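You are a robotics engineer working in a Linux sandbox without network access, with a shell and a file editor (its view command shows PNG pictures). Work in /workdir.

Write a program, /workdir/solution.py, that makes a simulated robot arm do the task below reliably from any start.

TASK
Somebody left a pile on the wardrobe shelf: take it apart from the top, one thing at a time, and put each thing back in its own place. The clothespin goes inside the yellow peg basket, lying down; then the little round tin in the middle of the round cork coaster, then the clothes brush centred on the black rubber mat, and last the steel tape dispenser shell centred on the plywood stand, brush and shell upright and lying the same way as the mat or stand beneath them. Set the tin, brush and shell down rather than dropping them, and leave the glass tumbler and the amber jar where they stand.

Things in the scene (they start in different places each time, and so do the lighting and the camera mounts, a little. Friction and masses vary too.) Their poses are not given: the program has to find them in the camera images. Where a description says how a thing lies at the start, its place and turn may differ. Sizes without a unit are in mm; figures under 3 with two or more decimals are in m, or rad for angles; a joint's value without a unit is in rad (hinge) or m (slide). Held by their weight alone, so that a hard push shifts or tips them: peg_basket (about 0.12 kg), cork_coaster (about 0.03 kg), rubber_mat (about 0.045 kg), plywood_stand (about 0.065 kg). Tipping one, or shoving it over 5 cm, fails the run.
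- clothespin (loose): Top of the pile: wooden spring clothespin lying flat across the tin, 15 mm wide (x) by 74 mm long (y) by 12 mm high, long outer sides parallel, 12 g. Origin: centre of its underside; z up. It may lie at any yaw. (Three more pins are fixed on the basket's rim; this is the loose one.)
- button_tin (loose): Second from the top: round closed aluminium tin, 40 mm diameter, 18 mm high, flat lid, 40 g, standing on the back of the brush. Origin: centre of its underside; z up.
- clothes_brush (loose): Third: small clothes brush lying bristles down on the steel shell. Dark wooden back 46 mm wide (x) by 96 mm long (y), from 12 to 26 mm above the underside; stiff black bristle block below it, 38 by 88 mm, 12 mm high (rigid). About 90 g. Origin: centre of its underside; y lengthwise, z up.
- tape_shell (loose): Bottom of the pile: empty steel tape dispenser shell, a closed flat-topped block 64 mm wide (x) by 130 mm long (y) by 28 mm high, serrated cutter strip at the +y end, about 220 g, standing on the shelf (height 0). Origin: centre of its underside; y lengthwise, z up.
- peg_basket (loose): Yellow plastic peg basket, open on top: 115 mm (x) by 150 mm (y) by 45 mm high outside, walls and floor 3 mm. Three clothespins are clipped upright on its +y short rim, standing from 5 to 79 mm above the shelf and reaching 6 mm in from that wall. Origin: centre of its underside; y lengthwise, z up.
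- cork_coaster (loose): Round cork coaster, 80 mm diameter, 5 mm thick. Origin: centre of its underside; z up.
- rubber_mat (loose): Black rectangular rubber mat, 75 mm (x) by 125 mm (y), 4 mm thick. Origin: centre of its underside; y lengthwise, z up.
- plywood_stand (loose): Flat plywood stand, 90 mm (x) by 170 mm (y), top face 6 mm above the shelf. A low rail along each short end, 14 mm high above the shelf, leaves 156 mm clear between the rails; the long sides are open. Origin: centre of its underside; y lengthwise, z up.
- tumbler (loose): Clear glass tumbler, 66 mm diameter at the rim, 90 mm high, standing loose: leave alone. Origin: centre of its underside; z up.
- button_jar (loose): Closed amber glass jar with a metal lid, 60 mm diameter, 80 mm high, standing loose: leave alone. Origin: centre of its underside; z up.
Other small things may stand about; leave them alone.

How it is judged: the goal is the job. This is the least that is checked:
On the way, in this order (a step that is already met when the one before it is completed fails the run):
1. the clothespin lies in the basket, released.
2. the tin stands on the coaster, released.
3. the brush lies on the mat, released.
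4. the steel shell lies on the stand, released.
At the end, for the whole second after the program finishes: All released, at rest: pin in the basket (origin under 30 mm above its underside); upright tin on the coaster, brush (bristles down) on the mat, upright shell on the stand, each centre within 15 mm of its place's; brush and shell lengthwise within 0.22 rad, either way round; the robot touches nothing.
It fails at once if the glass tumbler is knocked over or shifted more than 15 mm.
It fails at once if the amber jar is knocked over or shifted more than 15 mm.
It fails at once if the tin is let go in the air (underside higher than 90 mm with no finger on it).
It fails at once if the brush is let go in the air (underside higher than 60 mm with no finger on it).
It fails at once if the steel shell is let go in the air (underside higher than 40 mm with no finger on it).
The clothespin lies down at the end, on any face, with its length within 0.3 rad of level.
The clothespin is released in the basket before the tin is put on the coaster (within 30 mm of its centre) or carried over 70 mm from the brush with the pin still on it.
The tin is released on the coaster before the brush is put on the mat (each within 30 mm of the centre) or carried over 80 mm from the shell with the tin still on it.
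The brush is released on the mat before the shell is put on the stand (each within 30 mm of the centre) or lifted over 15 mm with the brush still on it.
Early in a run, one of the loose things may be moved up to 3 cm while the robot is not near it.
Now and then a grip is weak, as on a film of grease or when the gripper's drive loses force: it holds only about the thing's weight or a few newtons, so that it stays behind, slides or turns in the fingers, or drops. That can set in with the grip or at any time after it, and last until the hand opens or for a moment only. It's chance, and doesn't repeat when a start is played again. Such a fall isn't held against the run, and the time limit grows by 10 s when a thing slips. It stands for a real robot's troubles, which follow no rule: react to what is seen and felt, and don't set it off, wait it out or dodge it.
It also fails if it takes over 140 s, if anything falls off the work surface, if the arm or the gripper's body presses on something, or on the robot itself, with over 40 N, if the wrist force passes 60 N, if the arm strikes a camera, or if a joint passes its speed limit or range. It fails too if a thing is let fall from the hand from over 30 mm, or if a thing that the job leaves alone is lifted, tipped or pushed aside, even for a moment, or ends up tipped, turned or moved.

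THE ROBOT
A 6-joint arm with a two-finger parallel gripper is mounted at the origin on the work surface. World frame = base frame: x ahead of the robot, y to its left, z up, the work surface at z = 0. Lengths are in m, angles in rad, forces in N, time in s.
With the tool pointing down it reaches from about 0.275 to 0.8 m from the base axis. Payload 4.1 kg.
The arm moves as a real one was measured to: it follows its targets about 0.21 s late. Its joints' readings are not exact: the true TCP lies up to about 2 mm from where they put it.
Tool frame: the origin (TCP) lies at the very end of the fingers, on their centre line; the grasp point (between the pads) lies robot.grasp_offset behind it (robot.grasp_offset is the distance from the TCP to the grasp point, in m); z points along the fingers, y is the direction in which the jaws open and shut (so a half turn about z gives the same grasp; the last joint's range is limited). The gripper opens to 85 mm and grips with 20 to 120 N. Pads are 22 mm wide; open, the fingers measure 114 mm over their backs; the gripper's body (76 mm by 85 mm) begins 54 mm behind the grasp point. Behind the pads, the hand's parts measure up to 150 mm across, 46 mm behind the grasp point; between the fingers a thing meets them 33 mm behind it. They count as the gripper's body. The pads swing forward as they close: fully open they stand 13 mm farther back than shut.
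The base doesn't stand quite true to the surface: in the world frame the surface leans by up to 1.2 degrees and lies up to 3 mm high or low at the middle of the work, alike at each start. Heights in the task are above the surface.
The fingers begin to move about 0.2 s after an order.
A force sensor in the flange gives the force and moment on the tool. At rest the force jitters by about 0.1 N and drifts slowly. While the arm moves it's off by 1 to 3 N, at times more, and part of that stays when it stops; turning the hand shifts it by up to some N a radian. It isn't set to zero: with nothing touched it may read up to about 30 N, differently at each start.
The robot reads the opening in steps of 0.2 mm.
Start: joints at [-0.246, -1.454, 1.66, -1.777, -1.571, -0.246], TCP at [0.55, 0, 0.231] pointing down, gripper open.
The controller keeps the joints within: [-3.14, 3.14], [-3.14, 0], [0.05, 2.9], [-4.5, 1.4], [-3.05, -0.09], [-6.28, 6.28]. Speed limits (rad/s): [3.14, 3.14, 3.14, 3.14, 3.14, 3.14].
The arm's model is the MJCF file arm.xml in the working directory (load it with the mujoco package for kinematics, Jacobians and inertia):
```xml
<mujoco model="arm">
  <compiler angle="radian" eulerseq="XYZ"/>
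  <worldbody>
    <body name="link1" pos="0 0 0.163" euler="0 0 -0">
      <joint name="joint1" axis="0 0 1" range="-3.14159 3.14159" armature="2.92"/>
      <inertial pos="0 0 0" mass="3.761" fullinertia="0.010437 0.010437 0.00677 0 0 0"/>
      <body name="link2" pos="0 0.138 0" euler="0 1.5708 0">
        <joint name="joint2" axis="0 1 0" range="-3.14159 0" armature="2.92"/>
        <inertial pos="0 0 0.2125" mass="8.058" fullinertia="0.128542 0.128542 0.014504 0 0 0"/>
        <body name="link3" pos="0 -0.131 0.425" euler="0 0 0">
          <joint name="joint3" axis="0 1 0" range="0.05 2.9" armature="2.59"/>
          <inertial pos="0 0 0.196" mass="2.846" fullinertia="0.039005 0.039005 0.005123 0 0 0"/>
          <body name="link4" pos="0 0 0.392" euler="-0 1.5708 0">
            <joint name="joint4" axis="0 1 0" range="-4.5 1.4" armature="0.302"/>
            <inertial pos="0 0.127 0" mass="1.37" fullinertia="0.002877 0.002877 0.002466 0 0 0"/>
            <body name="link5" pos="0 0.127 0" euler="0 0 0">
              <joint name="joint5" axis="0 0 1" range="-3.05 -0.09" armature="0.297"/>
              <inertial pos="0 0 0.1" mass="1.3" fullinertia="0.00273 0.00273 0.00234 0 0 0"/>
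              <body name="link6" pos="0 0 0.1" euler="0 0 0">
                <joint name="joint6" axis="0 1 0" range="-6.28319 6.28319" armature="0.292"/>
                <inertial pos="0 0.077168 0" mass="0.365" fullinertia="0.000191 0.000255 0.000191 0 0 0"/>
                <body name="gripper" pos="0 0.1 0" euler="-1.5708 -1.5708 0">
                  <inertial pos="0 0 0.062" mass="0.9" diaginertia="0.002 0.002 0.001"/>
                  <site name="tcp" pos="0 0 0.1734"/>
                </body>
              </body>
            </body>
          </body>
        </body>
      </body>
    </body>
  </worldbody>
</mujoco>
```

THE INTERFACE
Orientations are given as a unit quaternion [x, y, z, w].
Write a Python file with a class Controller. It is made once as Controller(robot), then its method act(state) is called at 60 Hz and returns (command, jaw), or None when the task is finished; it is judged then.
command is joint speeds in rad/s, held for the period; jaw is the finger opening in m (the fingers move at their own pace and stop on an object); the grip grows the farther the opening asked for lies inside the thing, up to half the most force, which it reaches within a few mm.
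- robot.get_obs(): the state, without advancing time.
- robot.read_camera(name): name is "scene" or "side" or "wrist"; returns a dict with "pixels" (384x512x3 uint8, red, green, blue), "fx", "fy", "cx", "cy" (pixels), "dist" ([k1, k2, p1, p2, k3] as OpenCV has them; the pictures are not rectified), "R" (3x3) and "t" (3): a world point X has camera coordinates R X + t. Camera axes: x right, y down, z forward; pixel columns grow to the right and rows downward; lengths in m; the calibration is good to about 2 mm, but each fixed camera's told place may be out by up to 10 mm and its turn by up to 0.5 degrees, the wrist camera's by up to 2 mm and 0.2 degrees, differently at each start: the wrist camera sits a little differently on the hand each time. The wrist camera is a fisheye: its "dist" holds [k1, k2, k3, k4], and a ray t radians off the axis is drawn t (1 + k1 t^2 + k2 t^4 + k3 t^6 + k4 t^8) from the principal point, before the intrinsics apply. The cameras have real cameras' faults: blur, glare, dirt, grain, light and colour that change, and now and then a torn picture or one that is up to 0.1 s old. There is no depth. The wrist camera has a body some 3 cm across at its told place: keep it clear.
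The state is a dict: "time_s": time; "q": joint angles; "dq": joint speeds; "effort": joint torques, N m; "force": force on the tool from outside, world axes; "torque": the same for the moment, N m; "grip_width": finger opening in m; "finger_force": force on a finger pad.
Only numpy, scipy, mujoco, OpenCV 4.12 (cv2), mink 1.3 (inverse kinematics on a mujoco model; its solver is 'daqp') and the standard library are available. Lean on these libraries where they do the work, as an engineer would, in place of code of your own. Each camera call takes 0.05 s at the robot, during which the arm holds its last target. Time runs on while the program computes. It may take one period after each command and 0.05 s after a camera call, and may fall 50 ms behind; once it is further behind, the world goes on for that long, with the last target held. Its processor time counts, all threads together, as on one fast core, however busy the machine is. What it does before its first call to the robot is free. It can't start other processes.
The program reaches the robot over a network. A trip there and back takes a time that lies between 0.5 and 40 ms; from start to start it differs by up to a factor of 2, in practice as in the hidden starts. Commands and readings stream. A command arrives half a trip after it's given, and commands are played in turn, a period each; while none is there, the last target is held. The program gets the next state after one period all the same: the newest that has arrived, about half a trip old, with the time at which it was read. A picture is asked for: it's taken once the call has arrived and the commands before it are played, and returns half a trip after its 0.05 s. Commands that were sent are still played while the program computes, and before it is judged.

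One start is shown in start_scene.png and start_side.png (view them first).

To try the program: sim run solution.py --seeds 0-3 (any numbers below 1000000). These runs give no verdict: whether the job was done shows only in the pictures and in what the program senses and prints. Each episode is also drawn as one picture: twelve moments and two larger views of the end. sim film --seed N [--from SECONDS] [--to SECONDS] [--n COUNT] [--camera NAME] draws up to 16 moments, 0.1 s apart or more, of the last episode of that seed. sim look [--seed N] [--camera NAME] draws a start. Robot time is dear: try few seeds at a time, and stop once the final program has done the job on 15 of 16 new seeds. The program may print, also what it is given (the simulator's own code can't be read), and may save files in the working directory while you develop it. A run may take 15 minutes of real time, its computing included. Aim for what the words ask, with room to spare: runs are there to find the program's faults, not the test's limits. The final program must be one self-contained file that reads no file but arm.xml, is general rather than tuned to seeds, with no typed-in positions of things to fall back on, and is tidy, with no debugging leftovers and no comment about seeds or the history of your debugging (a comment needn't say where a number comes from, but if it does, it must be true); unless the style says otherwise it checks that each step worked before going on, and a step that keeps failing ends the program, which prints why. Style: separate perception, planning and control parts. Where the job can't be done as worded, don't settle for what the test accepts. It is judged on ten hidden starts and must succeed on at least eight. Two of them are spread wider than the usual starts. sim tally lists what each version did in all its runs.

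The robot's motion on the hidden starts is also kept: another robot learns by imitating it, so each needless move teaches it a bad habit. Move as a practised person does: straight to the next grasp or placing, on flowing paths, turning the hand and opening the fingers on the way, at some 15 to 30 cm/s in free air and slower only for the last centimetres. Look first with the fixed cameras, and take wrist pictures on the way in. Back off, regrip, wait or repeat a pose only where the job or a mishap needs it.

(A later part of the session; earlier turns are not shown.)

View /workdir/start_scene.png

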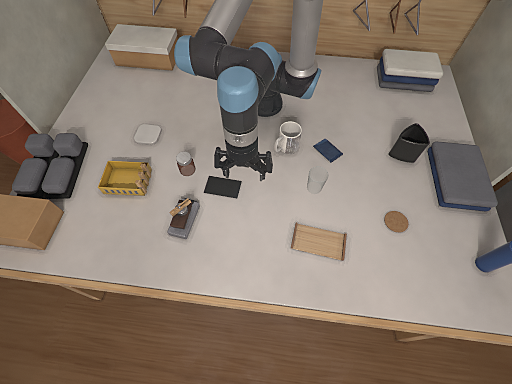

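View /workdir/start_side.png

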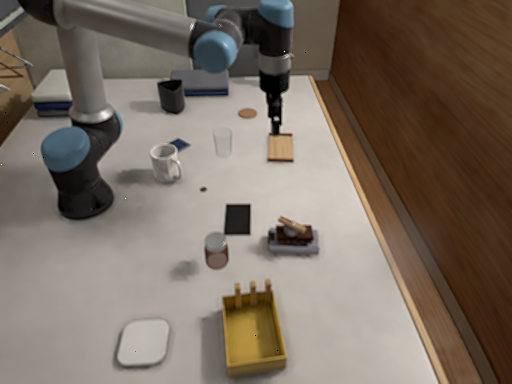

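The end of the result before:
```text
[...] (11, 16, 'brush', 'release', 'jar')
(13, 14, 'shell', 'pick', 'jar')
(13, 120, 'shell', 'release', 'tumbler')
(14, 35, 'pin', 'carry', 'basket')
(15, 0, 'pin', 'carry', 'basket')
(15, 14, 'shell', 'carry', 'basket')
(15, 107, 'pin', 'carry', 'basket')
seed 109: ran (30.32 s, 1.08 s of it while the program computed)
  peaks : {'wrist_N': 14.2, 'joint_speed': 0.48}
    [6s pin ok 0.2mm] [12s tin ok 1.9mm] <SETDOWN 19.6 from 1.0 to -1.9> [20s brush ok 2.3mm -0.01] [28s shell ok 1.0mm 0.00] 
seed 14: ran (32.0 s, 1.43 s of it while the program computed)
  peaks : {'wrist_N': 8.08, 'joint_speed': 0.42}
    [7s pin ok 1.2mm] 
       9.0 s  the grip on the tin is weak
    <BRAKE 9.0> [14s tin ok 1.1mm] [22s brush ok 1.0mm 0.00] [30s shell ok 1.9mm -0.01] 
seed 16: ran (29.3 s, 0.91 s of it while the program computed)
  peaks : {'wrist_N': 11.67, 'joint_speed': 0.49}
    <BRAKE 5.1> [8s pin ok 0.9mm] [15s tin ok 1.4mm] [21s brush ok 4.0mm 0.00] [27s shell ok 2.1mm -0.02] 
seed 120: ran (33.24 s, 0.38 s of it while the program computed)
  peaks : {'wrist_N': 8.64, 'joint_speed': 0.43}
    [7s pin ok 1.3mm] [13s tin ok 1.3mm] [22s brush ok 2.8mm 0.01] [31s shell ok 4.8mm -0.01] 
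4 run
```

```bash
cd /workdir; export OMP_NUM_THREADS=1; python dev/an.py 16 3 8 | grep -v ' sc '; cp pics/m0.png pics/a1.png; python dev/an.py 109 13 29 | grep -v ' sc '; python dev/cat.py a1 m0
```

View /workdir/pics/m0.png

View /workdir/pics/p.png

```text
  3.0 pin     wr q0.85 s0.57 f0.20 [524.4  -1.5] 1.174 d [0.5 0.5 0. ] b0.072
  4.8 pin     GRIP q0.60 0.0 (0.85, 0.0) 0.001
  4.8 pin     GRIP q0.57 4.8 (0.85, 0.0) 0.016
  4.8 basket  wr q0.48 s0.29 f0.08 [ 567.4 -370.8] -1.400 d [ 3.2 26.1  0. ] b0.000
  5.1 pin     GRIP q0.65 0.5 (0.85, 0.0) 0.001
  5.1 basket  wr q0.82 s0.60 f0.25 [ 566.6 -366.6] -1.395 d [ 2.4 30.4  0.3] b0.000
  5.6 pin     GRIP q0.57 -0.5 (0.85, 0.0) 0.001
  5.6 pin     GRIP q0.56 2.8 (0.85, 0.0) 0.016
  5.6 basket  wr q0.92 s0.60 f0.23 [ 567.9 -371. ] -1.403 d [ 1.3 -4.5 -0.5] b0.000
  7.2 pin     wr q0.42 s0.89 f0.42 [ 568.5 -371.7] 1.359 d [ 0.5 -0.6  1.2] b0.003
 13.7 brush   wr q0.97 s0.52 f0.25 [ 568.2 -172. ] -0.157 d [-3.7  0.  -0.9] b0.028
 14.1 brush   wr q0.95 s0.88 f0.40 [ 571.2 -175.2] -0.125 d [ 3.  -3.3  1.9] b0.028
 14.1 shell   wr q0.73 s0.64 f0.26 [ 574.3 -179.6] -0.112 d [-3.  -1.2  1.3] b0.000
 15.1 brush   wr q1.23 s0.40 f0.15 [ 568.2 -176.8] -0.125 d [-3.  -1.5  0. ] b0.028
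 17.8 brush   GRIP q1.15 1.0 (1.23, 0.0) 0.001
 17.8 mat     wr q0.95 s0.23 f0.10 [449.7 388.8] -1.342 d [-3.7  0.5  0. ] b0.000
 18.2 brush   GRIP q1.13 1.0 (1.23, 0.0) 0.001
 18.2 mat     wr q1.25 s0.40 f0.15 [449.2 389.3] -1.342 d [-0.5  0.5  0. ] b0.000
 19.9 brush   wr q1.01 s0.53 f0.25 [449.2 387.6] -1.355 d [ 0.  -1.8 -0.7] b0.004
 19.9 mat     wr q1.18 s0.50 f0.25 [449.7 389.8] -1.342 d [0.5 0.5 0. ] b0.000
 22.5 shell   wr q1.17 s0.90 f0.40 [ 574.4 -178.9] -0.105 d [-2.9 -0.5  1.8] b0.000
 22.9 shell   wr q1.30 s1.00 f0.50 [ 574.4 -177.9] -0.105 d [0. 1. 0.] b0.000
 24.9 shell   wr q1.14 s0.44 f0.19 [ 574.4 -180. ] -0.105 d [ 0. -2.  0.] b0.000
 26.5 shell   GRIP q1.30 1.0 (1.14, 0.0) 0.001
 26.5 stand   wr q0.02 s0.00 f0.00 [550.3  71.8] -1.500 d [0. 0. 0.] b0.000
 26.9 shell   GRIP q1.39 1.0 (1.14, 0.0) 0.001
 26.9 stand   wr q1.06 s0.29 f0.04 [546.3  71.3] -1.500 d [-4.  -0.5  0. ] b0.000
 28.2 shell   wr q1.37 s0.51 f0.25 [544.6  71.8] -1.500 d [-1.7  0.5  0. ] b0.006
 28.2 stand   wr q1.21 s0.38 f0.13 [545.5  71.3] -1.500 d [-0.8  0.   0. ] b0.000
```

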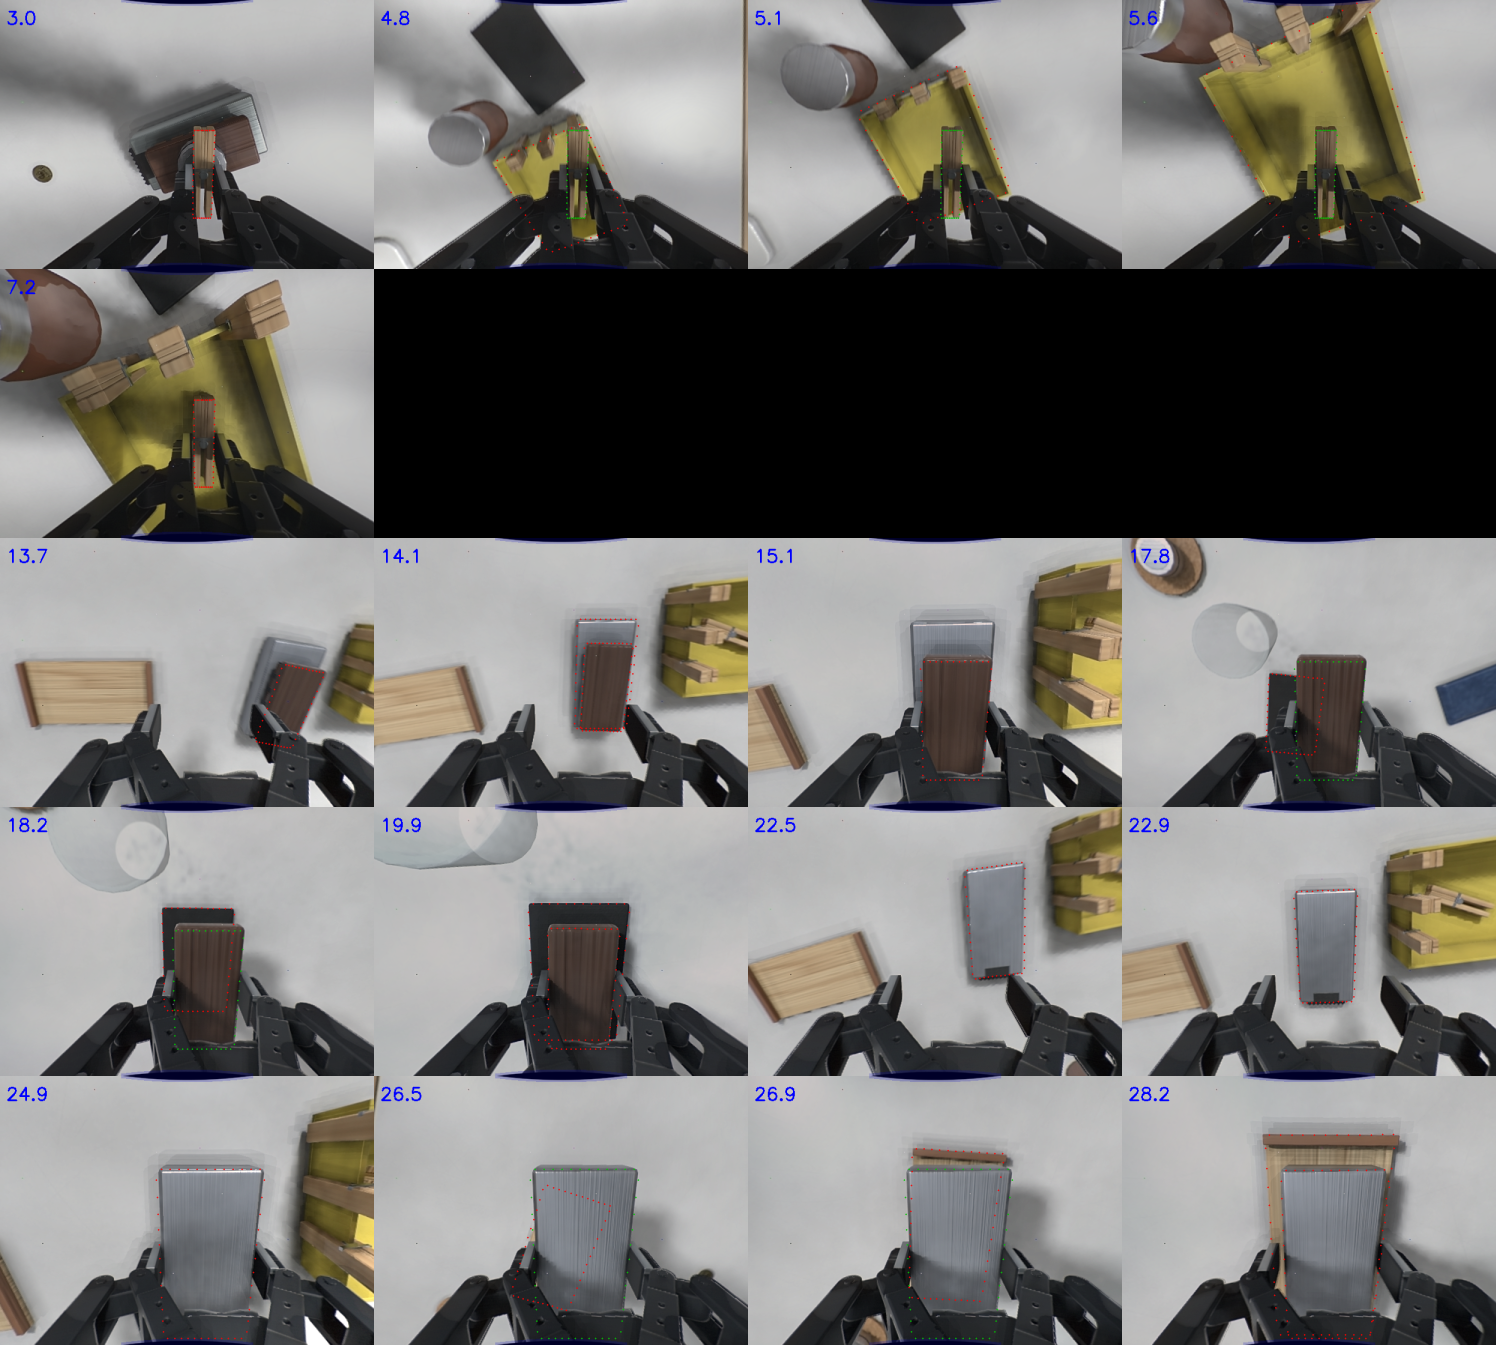

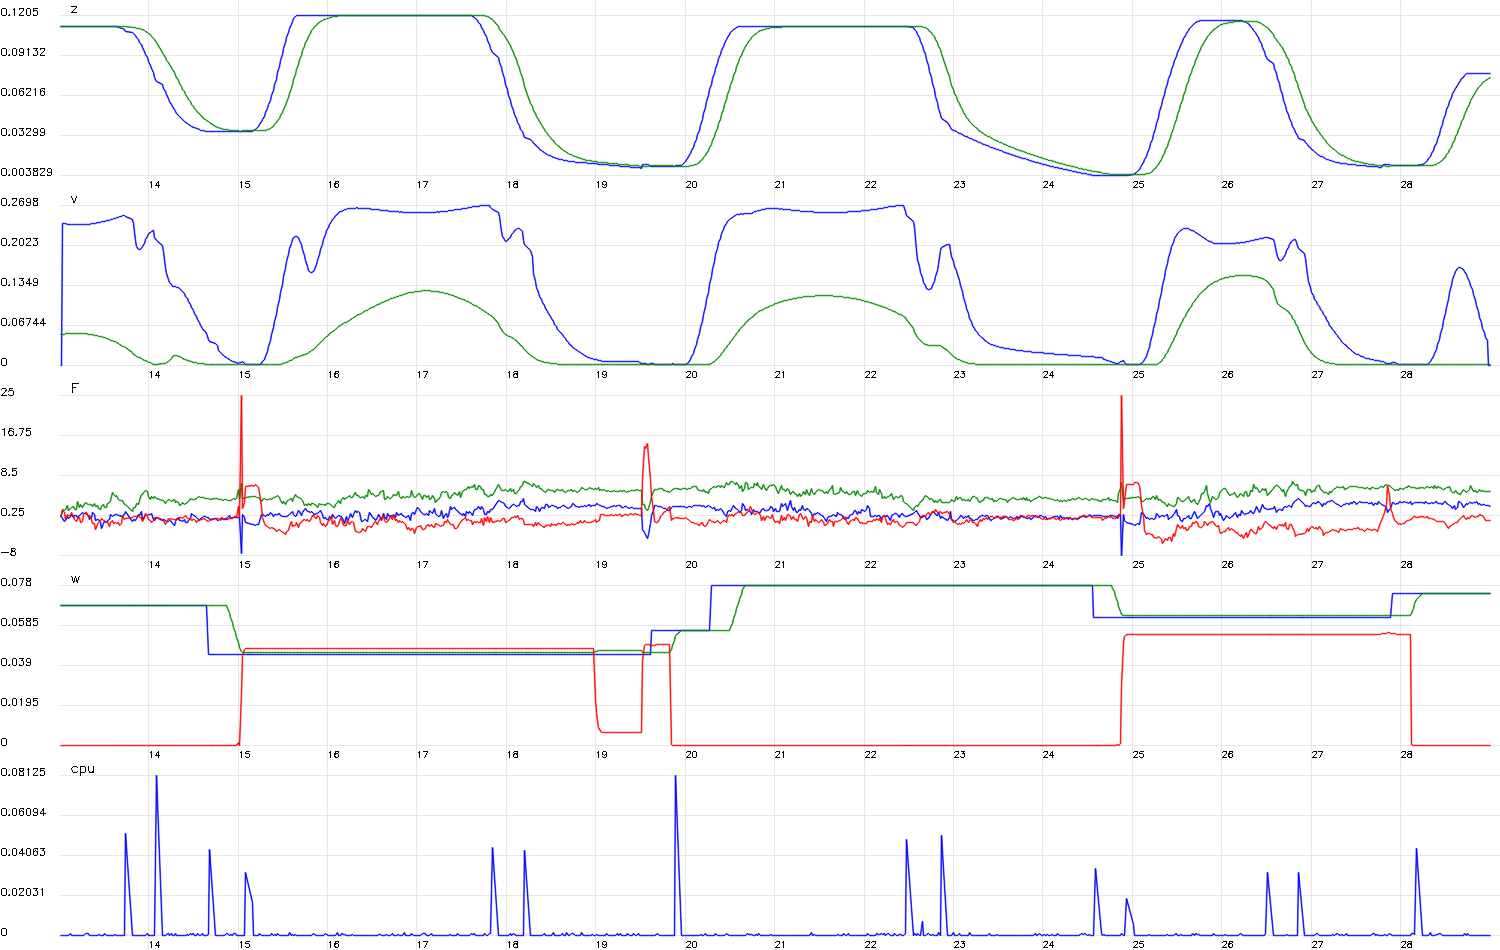

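```bash
cd /workdir; export OMP_NUM_THREADS=1; python - <<'E'
import sys,re;sys.path.insert(0,'dev');from ed import edit
edit(
("reach, swing, pull=5.0):","reach, swing, pull=5.0, least=LEAST_QUALITY):"),
("if fit.quality < self.LEAST_QUALITY + 0.15 * surprise","if fit.quality < least + 0.15 * surprise"),
("0.15, pull=10.0)","0.15, pull=10.0, least=0.35 if place.shape.hollow else 0.5)"),
("drop = 0.045 if","drop = 0.055 if"),
)
E
awk 'length>115{print FILENAME": "FNR": "length}' solution.py; wc -l solution.py; sed -n '470,830p' solution.py
```

```bash
cd /workdir; sed -n '830,1400p' solution.py
```

```text
solution.py: 127: 118
solution.py: 779: 119
1326 solution.py
    seen: float
    fixed: float

    @property
    def quality(self):
        """The score that a full view as good as the visible part would have had."""
        return self.score / max(self.seen, 0.3)


def coarse_to_fine(score, start, reach, swing, step, finest, lever):
    """Maximises score(offsets, angle, step) over two offsets and an angle, on ever finer grids."""
    def search(centre, reach, swing, step):
        offsets = centre[:2] + step * unit_disc(int(np.ceil(reach / step - 1e-6)))[:, :2]
        count = int(np.ceil(swing * lever / step - 1e-6))
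        results = []
        for angle in centre[2] + np.arange(-count, count + 1) * step / lever:
            scores = score(offsets, angle, step)
            results.append((float(scores.max()), np.r_[offsets[scores.argmax()], angle]))
        return sorted(results, key=lambda result: -result[0])

    results = search(np.asarray(start, float), reach, swing, step)[:2]
    while step > finest * 1.01:
        coarse, step = step, max(step / 2.5, finest)
        finer = [search(best, 1.5 * coarse, min(swing, 0.79 * coarse / lever), step)[0] for _, best in results]
        results = [max(finer, key=lambda result: result[0])]
    return results[0]


def fit_thing(view, guess, reach, swing, pull=0.0):
    """The best pose within `reach` and `swing` of a guessed Thing; `pull` holds it to the guess."""
    shape = guess.shape
    finest = max(0.0005, 0.4 * view.pixel_size(np.r_[guess.pose[:2], guess.base]))

    def score(positions, yaw, step):
        centre = positions[len(positions) // 2]
        shifts = np.c_[positions - centre, np.zeros(len(positions))]
        return (view.match(shape, np.r_[centre, guess.base], turn(yaw), shifts, step)
                - pull * np.minimum(np.linalg.norm(positions - guess.pose[:2], axis=1), 0.015))

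    step = max(min(reach / 4, shape.width / 4, 0.008), finest)
    best, pose = coarse_to_fine(score, guess.pose, reach, 0 if shape.round else swing, step, finest,
                                0.4 * shape.length)
    seen, fixed = view.coverage(shape, np.r_[pose[:2], guess.base], turn(pose[2]))
    return Fit(pose, best + View.PAR * seen, seen, fixed)


def fit_grip(view, hand, grip, reach, swing):
    """Fits a held thing, free to slide and turn between the pads: (quality, how much lower it hangs)."""
    shape = SHAPES[grip.name]
    middle = np.array([0, 0, shape.top / 2])

    def origin_at(slide, pitch):
        return grip.origin + middle + [slide[0], 0, slide[1]] - turn(0, pitch) @ middle

    def score(slides, pitch, step):
        centre = slides[len(slides) // 2]
        shifts = (slides - centre) @ hand[:3, [0, 2]].T
        origin = transform(hand, origin_at(centre, pitch))
        return (view.match(shape, origin, hand[:3, :3] @ turn(0, pitch), shifts, step)
                - 3.0 * np.linalg.norm(slides, axis=1) - 0.1 * abs(pitch))

    best, found = coarse_to_fine(score, np.zeros(3), reach, swing, min(reach / 2, 0.004), 0.0006,
                                 0.3 * shape.length)
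    origin, rotation = origin_at(found[:2], found[2]), turn(0, found[2])
    seen, _ = view.coverage(shape, transform(hand, origin), hand[:3, :3] @ rotation)
    lowest = (shape.hull() @ rotation.T + origin)[:, 2].min()
    return (best + View.PAR * seen) / max(seen, 0.4), grip.origin[2] - lowest


def colour_spots(view, shape, base, colour):
    """The points of the work area that show a colour over a shape's size, best first."""
    step = 0.008
    grid = np.mgrid[0.1:0.9:step, -0.85:0.85:step].transpose(1, 2, 0)
    points = np.c_[grid.reshape(-1, 2), np.full(grid[..., 0].size, base + (shape.top + shape.bottom) / 2)]
    likeness = view.sample(view.feature(colour, 0) + view.masks[0], 0, points).reshape(grid.shape[:2])
    size = np.sqrt(shape.length * shape.width) / step
    blobs = cv2.GaussianBlur(likeness, (0, 0), 0.3 * size) - cv2.GaussianBlur(likeness, (0, 0), 0.7 * size)
    peaks = (blobs == ndimage.maximum_filter(blobs, 5)) & (blobs > 0.02) & in_work_area(grid, 0.02)
    return grid[peaks][np.argsort(-blobs[peaks])]


def outline_spots(views, shape):
    """The points of the work area where the views show a round shape's outline, best first."""
    step, tile = 0.0075, 20
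    grid = np.mgrid[0.25:0.849:step, -0.6:0.599:step].transpose(1, 2, 0)
    total = np.zeros(grid.shape[:2])
    for view in views:
        scores = np.zeros_like(total)
        for i, j in np.ndindex(grid.shape[0] // tile, grid.shape[1] // tile):
            cells = np.s_[i * tile:(i + 1) * tile, j * tile:(j + 1) * tile]
            points = np.c_[grid[cells].reshape(-1, 2), np.zeros(tile * tile)]
            centre = points.mean(axis=0)
            scores[cells] = view.match(shape, centre, np.eye(3), points - centre, step, 0).reshape(tile, tile)
        total += ndimage.maximum_filter(scores, 3)
    total = ndimage.gaussian_filter(total, 0.7)
    peaks = (total == ndimage.maximum_filter(total, 7)) & in_work_area(grid)
    return grid[peaks][np.argsort(-total[peaks])]


def agreed_score(fits):
    """One score for a thing's fits in several views."""
    return sum(fit.score for fit in fits.values()) / (sum(fit.seen for fit in fits.values()) + 0.4)


def agreed_pose(fits):
    """The mean pose of the fits that agree with the best one."""
    best = max(fits.values(), key=lambda fit: fit.score)
    trust = {'scene': 1.0, 'side': 0.5, 'wrist': 4.0}
    offsets = np.array([[*(fit.pose[:2] - best.pose[:2]), wrap(fit.pose[2] - best.pose[2])]
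                        for fit in fits.values()])
    weights = [trust[camera] * (fit is best or fit.seen > 0.7 and fit.quality > 0.75 * best.quality)
               for camera, fit in fits.items()]
    return best.pose + np.average(offsets, axis=0, weights=weights)


class Eyes:
    """Finds the things in the pictures and keeps their poses up to date."""

    LEAST_QUALITY = 0.5

    def __init__(self, robot, kinematics):
        self.robot, self.kinematics = robot, kinematics
        self.things = {}
        self.in_scene = {}  # the fits in the scene camera, with that camera's own error in them
        self.landmarks = {}  # (position, the scene camera's error there), from the wrist camera
        self.mount = None   # the hand frame in the wrist camera's frame

    def look(self, camera, state, grip=None):
        """A View from one camera, and the hand frame at that moment."""
        shot = self.robot.read_camera(camera)
        hand = self.kinematics.hand(state['q'])
        if camera == 'wrist':
            to_camera = frame(shot['R'], shot['t']) @ SHELF
            if self.mount is None:
                self.mount = to_camera @ hand
            hand = np.linalg.inv(to_camera) @ self.mount
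        hulls = hand_hulls(state['grip_width']) + ([grip.hull()] if grip else [])
        blockers = [transform(hand, hull) for hull in hulls]
        if camera != 'wrist':
            blockers += self.kinematics.arm_hulls(state['q'])
        return View(shot, camera == 'wrist', blockers), hand

    def survey(self, state):
        """Finds every thing, with the arm at rest."""
        for found in (self.things, self.in_scene, self.landmarks):
            found.clear()
        views = {camera: self.look(camera, state)[0] for camera in ('scene', 'side', 'wrist')}
        for name in ('basket', 'stand', 'coaster', 'mat'):
            self._adopt(name, self._sightings(views, name, 0.0), 0.55, 0.9)
        self._find_pile(views)
        for name in BYSTANDERS:
            for view in views.values():
                view.hide([transform(thing.frame, thing.shape.hull()) for thing in self.things.values()])
            spots = (spot for spot in outline_spots(views.values(), SHAPES[name]) if self._vacant(spot, 0.045))
            guess = Thing(SHAPES[name], np.r_[next(spots), 0])
            self._adopt(name, [self._fit_all(views, guess, 0.015, 0)], 0.0, 0.0)

    def _vacant(self, point, margin=0.02):
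        return all(thing.outside(point) > margin for thing in self.things.values())

    def _fit_all(self, views, guess, reach, swing):
        origin, rotation = np.r_[guess.pose[:2], guess.base], turn(guess.pose[2])
        return {camera: fit_thing(view, guess, reach, swing, pull=2.0) for camera, view in views.items()
                if view.coverage(guess.shape, origin, rotation)[0] > 0.3}

    def _sightings(self, views, name, base):
        """Yields a thing's fits in all views at each free spot of its colour, then of any colour."""
        shape, tried = SHAPES[name], []
        for colour, view in product((shape.colour, 'any'), views.values()):
            for spot in islice(filter(self._vacant, colour_spots(view, shape, base, colour)), 4):
                if all(np.linalg.norm(spot - other) > 0.03 for other in tried):
                    fit = fit_thing(view, Thing(shape, np.r_[spot, 0], base), 0.03, np.pi / 2)
                    tried += [fit.pose[:2]] if fit.seen > 0.8 else []
                    if fit.quality > 0.4:
                        yield self._fit_all(views, Thing(shape, fit.pose, base), 0.022, 0.05)

    def _adopt(self, name, sightings, least, plenty):
        """Takes the first sighting that scores `plenty`, or else the best one over `least`."""
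        best = {}
        for fits in sightings:
            best = max(best, fits, key=agreed_score)
            if agreed_score(best) > plenty:
                break
        if agreed_score(best) <= least:
            raise JobFailed(f'cannot find the {name}')
        self.things[name] = Thing(SHAPES[name], agreed_pose(best))
        self.in_scene[name] = best.get('scene')
        if 'wrist' in best and best['wrist'].seen > 0.8 and best['wrist'].quality > 0.9:
            self._note_landmark(name, best['wrist'].pose)

    def _find_pile(self, views):
        """The pile is where a pin is seen over a brush, and that over a shell."""
        bases = dict(zip(PILE[::-1], np.cumsum([0] + [SHAPES[name].seat for name in PILE[:0:-1]])))

        def stacks(first, second):
            for fits in filter(None, self._sightings(views, first, bases[first])):
                layers = {first: fits}
                for name, near, swing in ((second, first, np.pi / 2), ('shell', 'brush', 0.3)):
                    layers[name] = {camera: fit_thing(views[camera], Thing(SHAPES[name], fit.pose, bases[name]),
                                                      0.02, swing) for camera, fit in layers[near].items()}
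                yield np.mean([agreed_score(layers[name]) for name in ('pin', 'pin', 'brush', 'shell')]), layers

        score, layers = 0.0, None
        for stack in chain(stacks('pin', 'brush'), stacks('brush', 'pin')):
            score, layers = max((score, layers), stack, key=lambda item: item[0])
            if score > 0.6:
                break
        if score < 0.45:
            raise JobFailed('cannot find the pile')
        for name in PILE:
            self.things[name] = Thing(SHAPES[name], agreed_pose(layers.get(name, layers['pin'])), bases[name])
        self.in_scene['pin'] = layers['pin'].get('scene')

    def _note_landmark(self, name, pose):
        fit = self.in_scene.get(name)
        if fit and fit.quality > 0.7 and np.linalg.norm(fit.pose[:2] - pose[:2]) < 0.025:
            self.landmarks[name] = pose[:2], fit.pose[:2] - pose[:2]

    def _scene_error(self, point):
        """The scene camera's error at a point: a shift and a gentle slope, fitted to the landmarks."""
        points, errors = map(np.array, zip(*self.landmarks.values()))
        usual = np.linalg.norm(errors - np.median(errors, axis=0), axis=1) < 0.012
        terms = np.c_[np.ones(len(points)), points - point][usual]
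        prior = np.diag([0.002 / 0.015, 0.002 / 0.01, 0.002 / 0.01]) ** 2
        return np.linalg.solve(terms.T @ terms + prior, terms.T @ errors[usual])[0]

    def refresh(self, state, names):
        """Looks with the scene camera for things that have been moved, and corrects for its error."""
        view, _ = self.look('scene', state)
        for name in names:
            before, thing = self.in_scene[name], self.things[name]
            if before is None or before.fixed < 0.1:
                continue
            guess = Thing(thing.shape, before.pose)
            stayed = fit_thing(view, guess, 0.002, 0)
            if stayed.seen > 0.3 and stayed.quality < 0.85 * before.quality:
                fit = fit_thing(view, guess, 0.036, 0.3, pull=2.0)
                if fit.fixed > 0.1 and fit.quality > max(0.75 * before.quality, stayed.quality + 0.15):
                    thing.pose = thing.pose + fit.pose - before.pose
                    self.in_scene[name] = before = fit
            if self.landmarks and before.quality > 0.7:
                thing.pose = before.pose - np.r_[self._scene_error(before.pose[:2]), 0]

    def track(self, view, name, reach, swing, pull=5.0, least=LEAST_QUALITY):
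        """Updates a thing's pose from a wrist view. Returns whether it was seen well enough."""
        thing = self.things[name]
        glimpse = view.coverage(thing.shape, thing.frame[:3, 3], thing.frame[:3, :3])[0] < 0.45
        fit = fit_thing(view, thing, reach, 0 if glimpse else swing, pull)
        shift = np.r_[fit.pose[:2] - thing.pose[:2], 0]
        surprise = ramp(np.linalg.norm(shift), 0.006, 0.02)
        if fit.quality < least + 0.15 * surprise or fit.fixed < 0.04 + 0.06 * surprise:
            return False
        for under in self.supports(name):
            under.pose = under.pose + shift
        thing.pose = fit.pose
        self._note_landmark(name, fit.pose)
        return True

    def track_next(self, view, name):
        """Refines the pose of what a thing lies on, from a view in which the thing was just found."""
        under = self.supports(name)[:1]
        thing = self.things[name]
        view.hide([transform(thing.frame, thing.shape.hull())])
        for other in under:
            fit = fit_thing(view, other, 0.02, 0.2, pull=2.0)
            if fit.quality > 0.8 and fit.fixed > 0.15:
                other.pose = fit.pose

    def supports(self, name):
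        """The things of the pile that a thing lies on."""
        thing = self.things[name]
        lower = [self.things[other] for other in PILE[PILE.index(name) + 1:]] if name in PILE else []
        return [other for other in lower if other.base < thing.base and other.outside(thing.pose) < 0]

    def new_grip(self, state, name):
        """How a thing sits in the fingers that have just closed on it."""
        view, hand = self.look('wrist', state)
        thing = self.things[name]
        centred = np.linalg.inv(hand) @ thing.frame[:, 3] * [1, 0, 1, 1]
        pose = np.r_[(hand @ centred)[:2], np.arctan2(hand[1, 0], hand[0, 0])]
        fit = fit_thing(view, Thing(thing.shape, pose, thing.base), 0.004, 0, pull=10.0)
        self.in_scene[name] = None
        if fit.quality > self.LEAST_QUALITY:
            pose = fit.pose
        return Grip(name, transform(np.linalg.inv(hand), np.r_[pose[:2], thing.base]), fit.quality)

    def check_grip(self, view, hand, grip):
        """Notes in a Grip if the thing has slid or turned, then hides the thing in the view."""
        quality, _ = fit_grip(view, hand, grip, 0.001, 0)
        if grip.quality > 0.7 and quality < 0.75 * grip.quality:
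            better, sag = fit_grip(view, hand, grip, 0.016, 0.6)
            if better > max(quality + 0.2, 0.7 * grip.quality) or quality < 0.4 * grip.quality:
                grip.sag = max(grip.sag, 0.012, sag + 0.006)
        view.hide([transform(hand, grip.hull())])

    def seat_height(self, name, point):
        """The height at which a thing would lie at a point."""
        return max([other.base + other.shape.seat for key, other in self.things.items()
                    if key != name and other.shape.seat and other.outside(point) < 0], default=0.0)

    def search(self, view, name, around, reach):
        """Looks in a wrist view for a thing that has got away. Returns whether it was found."""
        shape, found = SHAPES[name], []
        bases = {0.0} | {other.base + other.shape.seat for key, other in self.things.items()
                         if key != name and other.shape.seat and other.outside(around) < reach}
        for base in bases:
            spots = [around]
            for colour in (shape.colour, 'any'):
                spots += islice((spot for spot in colour_spots(view, shape, base, colour)
                                 if np.linalg.norm(spot - around) < reach and self.seat_height(name, spot) == base), 4)
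            for spot in spots:
                fit = fit_thing(view, Thing(shape, np.r_[spot, 0], base), 0.04, np.pi / 2)
                rests = abs(self.seat_height(name, fit.pose) - base) < 0.001
                if rests and fit.seen > 0.7 and fit.quality > self.LEAST_QUALITY + 0.1:
                    found.append((fit.score - np.linalg.norm(fit.pose[:2] - around), fit.pose, base))
        if found:
            _, self.things[name].pose, self.things[name].base = max(found, key=lambda item: item[0])
        return bool(found)

    def likely_spots(self, state, name):
        """Where on the bare shelf the fixed cameras see something like a lost thing, best first."""
        views = {camera: self.look(camera, state)[0] for camera in ('scene', 'side')}
        lost = self.things.pop(name)
        sightings = sorted(filter(None, self._sightings(views, name, 0.0)), key=agreed_score, reverse=True)
        self.things[name] = lost
        return [agreed_pose(fits)[:2] for fits in sightings if agreed_score(fits) > 0.45]


# ---------------------------------------------------------------------- planning

TRAVEL_HEIGHT = 0.112  # of the lowest carried point: above everything on the shelf
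TIP_HEIGHT = {'pin': 0.0035, 'tin': 0.0045, 'brush': 0.010, 'shell': 0.010}  # over the thing's underside
APPROACH_OPENING = {'pin': 0.040, 'tin': 0.062, 'brush': 0.068, 'shell': FULL_OPENING}
NARROW_GAP = 0.014   # opening beyond a thing's width where it is hemmed in
RELEASE_GAP = 0.010
ROOM = 0.018         # clearance that is enough
TIGHT = 0.010        # clearance that calls for care


def body_points(width, grip=None):
    """Points on the hand, the wrist camera and the held thing, in the hand frame."""
    camera = np.array([[0.095, y, 0.125] for y in (-0.005, 0.03)])
    return np.vstack([*hand_hulls(width), camera, *([grip.hull()] if grip else [])])


def clearances(poses, body, obstacles):
    """The distance from the body to each obstacle (columns) at each hand pose (rows)."""
    points = np.array([body @ turn(pose[3]).T + pose[:3] for pose in poses])
    return np.array([thing.distance(points).min(axis=1) for thing in obstacles]).T


def roomiest(poses, costs, body, obstacles):
    """The cheapest hand pose, counting a lack of room as a cost, and its least room to the side."""
    room = clearances(poses, body, obstacles)
    beside = np.array([thing.base + thing.shape.top > poses[0, 2] + 0.01 for thing in obstacles])
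    lack = np.maximum(ROOM - room, 0) * beside
    best = np.argmin(costs + 200 * lack.sum(axis=1) + 10 * (room < 0.002).sum(axis=1))
    return poses[best], room[best, beside].min(initial=np.inf)


def nearest_yaw(axis, yaw):
```

```text
def nearest_yaw(axis, yaw):
    """The hand's yaw along an axis, with the least turning and the wrist well within its range."""
    result = yaw + wrap(axis - yaw)
    return result - np.pi * np.sign(result) if abs(result) > 1.25 * np.pi else result


def plan_grasp(name, thing, yaw, obstacles):
    """The hand pose and opening for taking a thing, coming from `yaw`, and whether it is hemmed in."""
    shape = thing.shape
    middle = np.r_[thing.pose[:2], thing.base + TIP_HEIGHT[name] - pad_setback(shape.width)]
    yaws = yaw + np.linspace(-1.5, 1.5, 21) if shape.round else [nearest_yaw(thing.pose[2], yaw)]
    slides = [0] if shape.round else np.linspace(-0.18, 0.18, 7) * shape.length
    poses, costs = [], []
    for option, slide, rise in product(yaws, slides, (0, 0.002, 0.004)):
        poses.append([*(middle + turn(option) @ [slide, 0, rise]), option])
        costs.append(abs(option - yaw) + 60 * abs(slide) + 250 * rise)
    for opening in (APPROACH_OPENING[name], shape.width + NARROW_GAP):
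        pose, room = roomiest(np.array(poses), costs, body_points(opening), obstacles)
        if room > TIGHT:
            break
    return pose, opening, opening < APPROACH_OPENING[name]


def plan_placing(grip, place, yaw, obstacles):
    """The hand pose at which the held thing rests on its place, coming from `yaw`."""
    shape = SHAPES[grip.name]
    along = nearest_yaw(place.pose[2], yaw)
    yaws = (yaw + np.linspace(-1.5, 1.5, 21) if shape.round else
            along + np.linspace(-0.4, 0.4, 9) if place.shape.hollow else [along])
    poses, costs = [], []
    for option, aside in product(yaws, (0, -0.004, 0.004)):
        offset = turn(option) @ ([0, aside, 0] - grip.origin)
        poses.append([*(np.r_[place.pose[:2], place.shape.seat] + offset), option])
        costs.append(abs(option - yaw) + 150 * abs(aside))
    return roomiest(np.array(poses), costs, body_points(shape.width + RELEASE_GAP), obstacles)[0]


def carried_along(pose, before, after):
    """A hand pose moved as a thing has moved from pose `before` to pose `after`."""
    change = wrap(after[2] - before[2])
    return np.r_[after[:2] + turn(change)[:2, :2] @ (pose[:2] - before[:2]), pose[2], pose[3] + change]


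def is_placed(thing, place):
    """Whether a thing lies in its place, with room to spare."""
    if abs(thing.base - place.shape.seat) > 0.001:
        return False
    if place.shape.hollow:
        return place.outside(transform(thing.frame, thing.shape.hull())).max() < 0.002
    aligned = thing.shape.round or abs(wrap(thing.pose[2] - place.pose[2])) < 0.12
    return aligned and np.linalg.norm(thing.pose[:2] - place.pose[:2]) < 0.009


def arch(start, goal, lift, drop, height, roundings, bow):
    """Hand poses that rise by `lift`, curve over at `height`, and come down the last `drop` vertically."""
    span = goal[:2] - start[:2]
    length = max(np.linalg.norm(span), 1e-6)
    share = (1 - np.cos(np.linspace(0, np.pi, 121))) / 2
    across = np.array([-span[1], span[0]]) / length
    xy = start[:2] + share[:, None] * span + (bow * np.sin(np.pi * share))[:, None] * across
    low_start, low_goal = start[2] + lift, goal[2] + drop
    height = max(height, low_goal)
    z = height + max(low_start - height, 0) * (1 - ease(share, 0, 1))
    for way, low, rounding in ((share, min(low_start, height), roundings[0]), (1 - share, low_goal, roundings[1])):
        z -= (height - low) * (1 - np.sqrt(1 - ramp(way * length, min(rounding, length / 2), 0) ** 2))
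    middle = np.c_[xy, z]
    arc = np.r_[0, np.cumsum(np.linalg.norm(np.diff(middle, axis=0), axis=1))]
    middle = np.c_[middle, start[3] + ease(arc, 0, arc[-1] + 1e-9) * (goal[3] - start[3])]
    return np.vstack([np.linspace(start, middle[0], 12)[:-1], middle, np.linspace(middle[-1], goal, 24)[1:]])


def plan_path(start, goal, lift, drop, height, body, obstacles, shun=()):
    """The roundest arch that keeps clear of the obstacles and passes beside the things in `shun`."""
    def shortfall(poses, end):
        room = clearances(np.vstack([poses, end]), body, obstacles)
        return (np.minimum(ROOM, 0.7 * room[-1]) - room.min(axis=0)).max()

    def overflight(bow):
        poses = arch(start, goal, lift, drop, height, (0.05, 0.05), bow)[20:-30:4, :2]
        near = sum(np.maximum(0.075 - thing.outside(poses), 0).max() for thing in shun)
        return 3 * near + abs(bow) + (~in_work_area(poses)).any()

    bow = min(np.linalg.norm(goal[:2] - start[:2]) * np.linspace(-0.25, 0.25, 11), key=overflight) if shun else 0
    roundings = [0.08, 0.08]
    for side, half, end in ((0, np.s_[8:72:3], start), (1, np.s_[72:-20:3], goal)):
        for rounding in (0.08, 0.05, 0.03, 0.015):
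            roundings[side] = rounding
            if shortfall(arch(start, goal, lift, drop, height, roundings, bow)[half], end) <= 0:
                break
    return arch(start, goal, lift, drop, height, roundings, bow)


class Route:
    """A path of hand poses with a speed limit along it; its goal can be corrected on the way."""

    SPEED = 0.28
    ACCELERATION = 0.9
    LEVER = 0.16     # metres of path that a radian of turning counts as

    def __init__(self, poses, drop=0.0, last_speed=0.015, settling=0.2):
        """The path ends in a vertical `drop`; near the end, speed = last_speed + distance left / settling."""
        self.drop, self.last_speed, self.settling = drop, last_speed, settling
        self.lay_out(poses)

    def lay_out(self, poses):
        """Starts afresh along `poses`: resamples them evenly and finds the speed limit at each."""
        poses, scale = np.array(poses), np.array([1, 1, 1, self.LEVER])
        arc = np.r_[0, np.cumsum(np.linalg.norm(np.diff(poses * scale, axis=0), axis=1) + 1e-9)]
        self.marks = np.linspace(0, arc[-1], max(int(arc[-1] / 0.002), 4))
        self.poses = np.column_stack([np.interp(self.marks, arc, column) for column in poses.T])
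        self.done, spacing = 0.0, self.marks[1]
        heading = np.gradient(self.poses * scale, spacing, axis=0)
        bend = ndimage.gaussian_filter1d(np.linalg.norm(np.gradient(heading, spacing, axis=0), axis=1), 3)
        limits = np.minimum(self.SPEED, np.sqrt(1.5 * self.ACCELERATION / (bend + 1e-6)))
        limits = np.minimum(limits, self.last_speed + (arc[-1] - self.marks) / self.settling)
        braking = 2 * self.ACCELERATION * self.marks
        self.limits = np.sqrt(np.minimum.accumulate((limits ** 2 + braking)[::-1])[::-1] - braking)

    @property
    def goal(self):
        return self.poses[-1]

    @property
    def left(self):
        return self.marks[-1] - self.done

    def here(self):
        return np.array([np.interp(self.done, self.marks, column) for column in self.poses.T])

    def advance(self, speed):
        """Goes on for one period from `speed`; returns the new speed."""
        limit = np.interp(self.done, self.marks, self.limits)
        speed = np.clip(limit, speed - 2.5 * self.ACCELERATION * DT, speed + self.ACCELERATION * DT)
        self.done = min(self.done + speed * DT, self.marks[-1])
        return speed

    def redirect(self, goal):
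        """Bends the rest of the path to a new goal, before its vertical end if there is time."""
        ahead = self.marks > self.done
        if ahead.any():
            span = max(self.left - self.drop, min(self.left, 0.015))
            bent = self.poses + ease(self.marks, self.done, self.done + span)[:, None] * (goal - self.goal)
            self.lay_out(np.vstack([self.here(), bent[ahead]]))


# ----------------------------------------------------------------------- control

def never():
    return False


class Arm:
    """Turns a reference hand pose into joint speeds, and watches the forces.

    The generator methods yield one joint-speed command per period.
    """

    def __init__(self, kinematics):
        self.kinematics = kinematics
        self.configuration = mink.Configuration(kinematics.model)
        self.task = mink.FrameTask('tcp', 'site', position_cost=1.0, orientation_cost=0.3)
        self.limits = [mink.ConfigurationLimit(kinematics.model),
                       mink.VelocityLimit(kinematics.model, {f'joint{i}': 2.6 for i in range(1, 7)})]
        self.forces = deque(maxlen=24)
        self.state = self.reference = None
        self.lean = None  # the hand's initial tilt against the shelf, which fades out
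        self.speed = 0.0
        self.jaw = FULL_OPENING

    def sense(self, state):
        self.state = state
        self.forces.append(state['force'][2])
        if self.reference is None:
            self.configuration.update(state['q'])
            hand = self.kinematics.hand(state['q'])
            self.reference = np.r_[hand[:3, 3], np.arctan2(hand[1, 0], hand[0, 0])]
            self.lean = Rotation.from_matrix(hand[:3, :3] @ turn(-self.reference[3])).as_rotvec()

    @property
    def position(self):
        return self.kinematics.hand(self.state['q'])[:3, 3]

    @property
    def holding(self):
        return self.state['finger_force'] > 0.05

    @property
    def firm(self):
        return self.state['finger_force'] > 12

    def free_force(self):
        """The upward force a moment ago."""
        return np.median(list(self.forces)[:12])

    def touching(self):
        """Whether the upward force has just risen by more than motion alone explains."""
        return self.forces[-1] - self.free_force() > 2.0 + 14 * np.linalg.norm(self.state['dq'][:3])

    def command(self, pose):
        self.reference = np.array(pose)
        self.lean *= 0.93
        rotation = Rotation.from_rotvec(self.lean).as_matrix() @ turn(pose[3])
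        self.task.set_target(mink.SE3.from_matrix(SHELF @ frame(rotation, pose[:3]) @ FLIP))
        speeds = mink.solve_ik(self.configuration, [self.task], DT, 'daqp', 1e-7, limits=self.limits)
        self.configuration.integrate_inplace(speeds, DT)
        return speeds

    def wait(self, seconds, until=never):
        self.speed = 0.0
        for _ in range(round(seconds / DT)):
            if until():
                return
            yield self.command(self.reference)

    def follow(self, route, until=never):
        """Follows a route. Returns whether `until` cut it short."""
        while route.left > 0:
            if until():
                return True
            self.speed = route.advance(self.speed)
            yield self.command(route.here())
        return False

    def brake(self, route):
        """Comes to rest along a route."""
        while self.speed > 0 and route.left > 0:
            self.speed -= 2 * Route.ACCELERATION * DT
            route.done = min(route.done + max(self.speed, 0) * DT, route.marks[-1])
            yield self.command(route.here())
        yield from self.wait(0.3)

    def rise(self, distance):
        self.speed = 0.0
        yield from self.follow(Route([self.reference, self.reference + [0, 0, distance, 0]], last_speed=0.06))
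        yield from self.wait(0.25)

    def stop_at_contact(self):
        """Stops a descent. The reference runs ahead of the arm, so it is pulled back past it briefly."""
        height = self.position[2]
        lead = max(height - self.reference[2], 0)
        for z in [height + lead] * 5 + [height]:
            yield self.command(np.r_[self.reference[:2], z, self.reference[3]])
        self.speed = 0.0

    def set_down(self, level, until=never):
        """Creeps down until the held thing rests. It should do so at height `level`; above that
        it is pressed a little, which turns it flat if it hangs askew. Returns whether it rests."""
        free = self.free_force()
        while self.position[2] > level - 0.02 and not until():
            gap, pressure = self.position[2] - level, self.forces[-1] - free
            if pressure > (12.0 if gap > 0.002 else 2.5):
                yield from self.stop_at_contact()
                return True
            speed = 0.006 if abs(gap) < 0.004 else 0.013
            yield self.command(self.reference - [0, 0, speed * DT, 0])
        return False

    def open_to(self, width):
        self.jaw = width
        yield from self.wait(0.22)
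        yield from self.wait(0.7, lambda: self.state['grip_width'] > width - 0.004)


# ----------------------------------------------------------------------- the job

class Controller:
    ATTEMPTS = 5
    SQUEEZE = 0.002  # how far inside a thing the fingers are ordered

    def __init__(self, robot):
        kinematics = Kinematics()
        self.arm = Arm(kinematics)
        self.eyes = Eyes(robot, kinematics)
        self.things = self.eyes.things
        self.clear_height = 0.0  # above which the fingers are free of the thing they were last around
        self.job = self.run()

    def act(self, state):
        self.arm.sense(state)
        speeds = next(self.job, None)
        return None if speeds is None else (speeds, self.arm.jaw)

    def report(self, text):
        print(f"{self.arm.state['time_s']:6.1f} s  {text}")

    def run(self):
        try:
            yield from self.survey()
            for name in PILE:
                yield from self.put_away(name)
                self.report(f'the {name} is in its place')
            if self.lift:
                yield from self.arm.rise(self.lift + 0.04)
        except JobFailed as reason:
            self.report(f'stopping: {reason}')

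    def survey(self):
        """Finds the things; if one is missing, looks again with the hand higher, where it hides less."""
        for tries_left in (2, 1, 0):
            try:
                return self.eyes.survey(self.arm.state)
            except JobFailed:
                if not tries_left:
                    raise
            yield from self.arm.rise(0.06)

    def put_away(self, name):
        thing, place, careful = self.things[name], self.things[PLACES[name]], False
        for _ in range(self.ATTEMPTS):
            taken_from = thing.frame[:3, 3]
            grip = yield from self.pick(name, careful)
            if not (grip and (yield from self.place(grip)) and is_placed(thing, place)):
                yield from self.find_again(name, taken_from[:2])
            if is_placed(thing, place):
                return
            careful |= not grip or np.linalg.norm(thing.frame[:3, 3] - taken_from) > 0.008
        raise JobFailed(f'the {name} is still not in its place after {self.ATTEMPTS} attempts')

    @property
    def lift(self):
        """The rise needed before the hand may move sideways."""
        return max(self.clear_height - self.arm.reference[2], 0.0)

    def obstacles(self, *but):
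        return [thing for name, thing in self.things.items() if name not in but]

    def wrist_view(self, grip=None):
        view, hand = self.eyes.look('wrist', self.arm.state)
        if grip:
            self.eyes.check_grip(view, hand, grip)
        return view

    def approach(self, route, sight, trusted=False, until=never):
        """Follows a route to its vertical end, correcting the goal from wrist pictures on the way.

        sight(reach) returns whether the target was seen, and the goal. A `trusted` target need not
        be seen. Returns whether it is safe to go on down.
        """
        arm, known = self.arm, False
        if route.left > route.drop + 0.04:
            yield from arm.follow(route, lambda: route.left <= route.drop + 0.07 or until())
            if not until():
                known, goal = sight(0.045)
                route.redirect(goal)
        yield from arm.follow(route, lambda: route.left <= route.drop or until())
        if until():
            return False
        seen, goal = sight(0.025 if known else 0.045)
        if np.linalg.norm((goal - route.goal)[:2]) < 0.012 and (seen or known or trusted):
            route.redirect(goal)
            return True
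        yield from arm.brake(route)
        seen, goal = sight(0.045)
        route.lay_out([arm.reference, np.r_[goal[:2], arm.reference[2], goal[3]], goal])
        return seen or trusted

    def pick(self, name, careful):
        """Goes to a thing and takes it; `careful` if its height is in doubt. Returns the Grip, or None."""
        arm, thing, others = self.arm, self.things[name], self.obstacles(name)
        planned_for, width, top = thing.pose, thing.shape.width, thing.base + thing.shape.top
        goal, opening, hemmed_in = plan_grasp(name, thing, arm.reference[3], others)
        entry = top + 0.022
        near = np.linalg.norm(goal[:2] - arm.reference[:2]) < 0.03
        height = max(entry, arm.reference[2]) if near else max(TRAVEL_HEIGHT, entry + 0.03)
        route = Route(plan_path(arm.reference, goal, self.lift, entry - goal[2], height, body_points(opening),
                                self.obstacles()), entry - goal[2])
        if not near:
            free = min(self.clear_height + 0.03, height - 0.005)
            yield from arm.follow(route, lambda: arm.reference[2] >= free)
        arm.jaw = opening

        def sight(reach):
            view = self.wrist_view()
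            seen = self.eyes.track(view, name, reach, 0.4)
            if seen and route.left <= route.drop:
                self.eyes.track_next(view, name)
            return seen, carried_along(goal, planned_for, thing.pose)

        if not (yield from self.approach(route, sight)):
            self.report(f'the {name} is not where it was')
            return None
        self.clear_height = top + 0.007
        if careful or hemmed_in:
            route.last_speed, route.settling = 0.012, 1.5
            route.redirect(route.goal)
        if (yield from arm.follow(route, arm.touching)):
            yield from arm.stop_at_contact()
            self.report(f'the fingers met something on the way down to the {name}')
            swing = pad_setback(opening) - pad_setback(width) + 0.001
            if arm.reference[2] + pad_setback(opening) > top - 0.005:
                return None
            yield from arm.rise(swing)

        arm.jaw = width - self.SQUEEZE * (3 if careful else 1)
        yield arm.command(arm.reference)
        self.eyes.refresh(arm.state, [PLACES[later] for later in PILE[PILE.index(name):]] + list(BYSTANDERS))
        yield from arm.wait(0.8, lambda: arm.firm)
        yield from arm.wait(0.05)
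        grip = self.eyes.new_grip(arm.state, name)
        yield arm.command(arm.reference)
        if not arm.firm or abs(arm.state['grip_width'] - width) > 0.006:
            self.report(f"no proper grip on the {name}: {arm.state['finger_force']:.0f} N "
                        f"at {arm.state['grip_width'] * 1000:.0f} mm")
            return None
        grip.sag = 0.008 if careful else 0.0
        return grip

    def place(self, grip):
        """Carries the held thing to its place and sets it down. Returns whether it was seen there."""
        arm, name = self.arm, grip.name
        thing, place, others = self.things[name], self.things[PLACES[name]], self.obstacles(name)
        start, planned_for = arm.reference, place.pose
        goal = plan_placing(grip, place, start[3], others)

        def lost():
            """Also follows the thing while it is held, and notes a weak grip."""
            if arm.holding:
                thing.pose = np.r_[(arm.position + turn(arm.reference[3]) @ grip.origin)[:2], arm.reference[3]]
                grip.sag = grip.sag if arm.firm else max(grip.sag, 0.015)
            return not arm.holding

        def aim():
            return carried_along(goal, planned_for, place.pose) + [0, 0, 0.001 + grip.sag, 0]

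        def sight(reach):
            seen = self.eyes.track(self.wrist_view(grip), PLACES[name], reach, 0.2)
            return seen, aim()

        drop = 0.055 if place.shape.hollow else 0.022
        route = Route(plan_path(start, aim(), 0.012, drop, TRAVEL_HEIGHT - grip.origin[2],
                                body_points(thing.shape.width, grip), others,
                                [self.things[other] for other in BYSTANDERS]), drop, last_speed=0.006)
        level = place.shape.seat - grip.origin[2]
        yield from arm.follow(route, lambda: not arm.firm or route.done > 0.06 or route.left < drop + 0.07)
        if not arm.firm and route.done <= 0.06 and start[2] < self.clear_height:
            self.report(f'the grip on the {name} is weak')
            yield from self.put_back(route, start)
            return False
        if (yield from self.approach(route, sight, trusted=True, until=lost)):
            if (yield from arm.follow(route, lambda: lost() or arm.touching())) and not lost():
                yield from arm.stop_at_contact()
                yield from arm.wait(0.5 if arm.position[2] > level + 0.002 else 0)
            if not (yield from arm.set_down(level, lost)) and not lost():
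                raise JobFailed(f'the {name} finds nothing to rest on')
        if lost():
            yield from arm.brake(route)
            if arm.holding:
                grip.sag = max(grip.sag, 0.015)
                return (yield from self.place(grip))
            self.report(f'the {name} has slipped out of the fingers')
            return False

        thing.base = place.shape.seat
        self.clear_height = max(thing.base + thing.shape.top, place.shape.top) + 0.004
        yield from arm.open_to(thing.shape.width + RELEASE_GAP)
        view = self.wrist_view()
        seen = self.eyes.track(view, name, 0.012, 0.15, pull=10.0, least=0.35 if place.shape.hollow else 0.5)
        if seen and not place.shape.hollow:
            view.hide([transform(thing.frame, thing.shape.hull())])
            self.eyes.track(view, PLACES[name], 0.02, 0.1)
        return seen

    def put_back(self, route, start):
        """Breaks off a lift, and lowers the thing to where it came from if it is still in the fingers."""
        arm = self.arm
        yield from arm.brake(route)
        if arm.holding:
            above = np.r_[start[:2], arm.reference[2], start[3]]
            low = np.r_[start[:2], min(arm.reference[2], start[2] + 0.015), start[3]]
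            yield from arm.follow(Route([arm.reference, above, low]), lambda: not arm.holding or arm.touching())
            yield from arm.set_down(start[2], lambda: not arm.holding)

    def hover(self, point, height=0.17):
        """Brings the wrist camera to rest over a point."""
        arm = self.arm
        goal = np.r_[point[:2], height, arm.reference[3]]
        lift = np.clip(TRAVEL_HEIGHT - arm.reference[2], 0, 0.06)
        yield from arm.follow(Route(arch(arm.reference, goal, lift, 0, height, (0.03, 0.03), 0), last_speed=0.04))
        yield from arm.wait(0.3)

    def find_again(self, name, taken_from):
        """Lets go and finds a thing that is not where it should be: nearby first, then anywhere."""
        arm, around = self.arm, self.things[name].pose[:2]
        yield from arm.open_to(max(SHAPES[name].width + RELEASE_GAP, arm.jaw))
        if self.lift:
            yield from arm.rise(self.lift + 0.02)
        if self.eyes.search(self.wrist_view(), name, around, 0.06):
            return
        yield from self.hover(around)
        if self.eyes.search(self.wrist_view(), name, around, 0.25):
            return
        spots = self.eyes.likely_spots(arm.state, name)[:2] + [taken_from]
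        for spot in sorted(spots, key=lambda spot: np.linalg.norm(spot - around)):
            yield from self.hover(spot)
            if self.eyes.search(self.wrist_view(), name, spot, 0.1):
                return
        raise JobFailed(f'cannot find the {name} lying the right way up')
```

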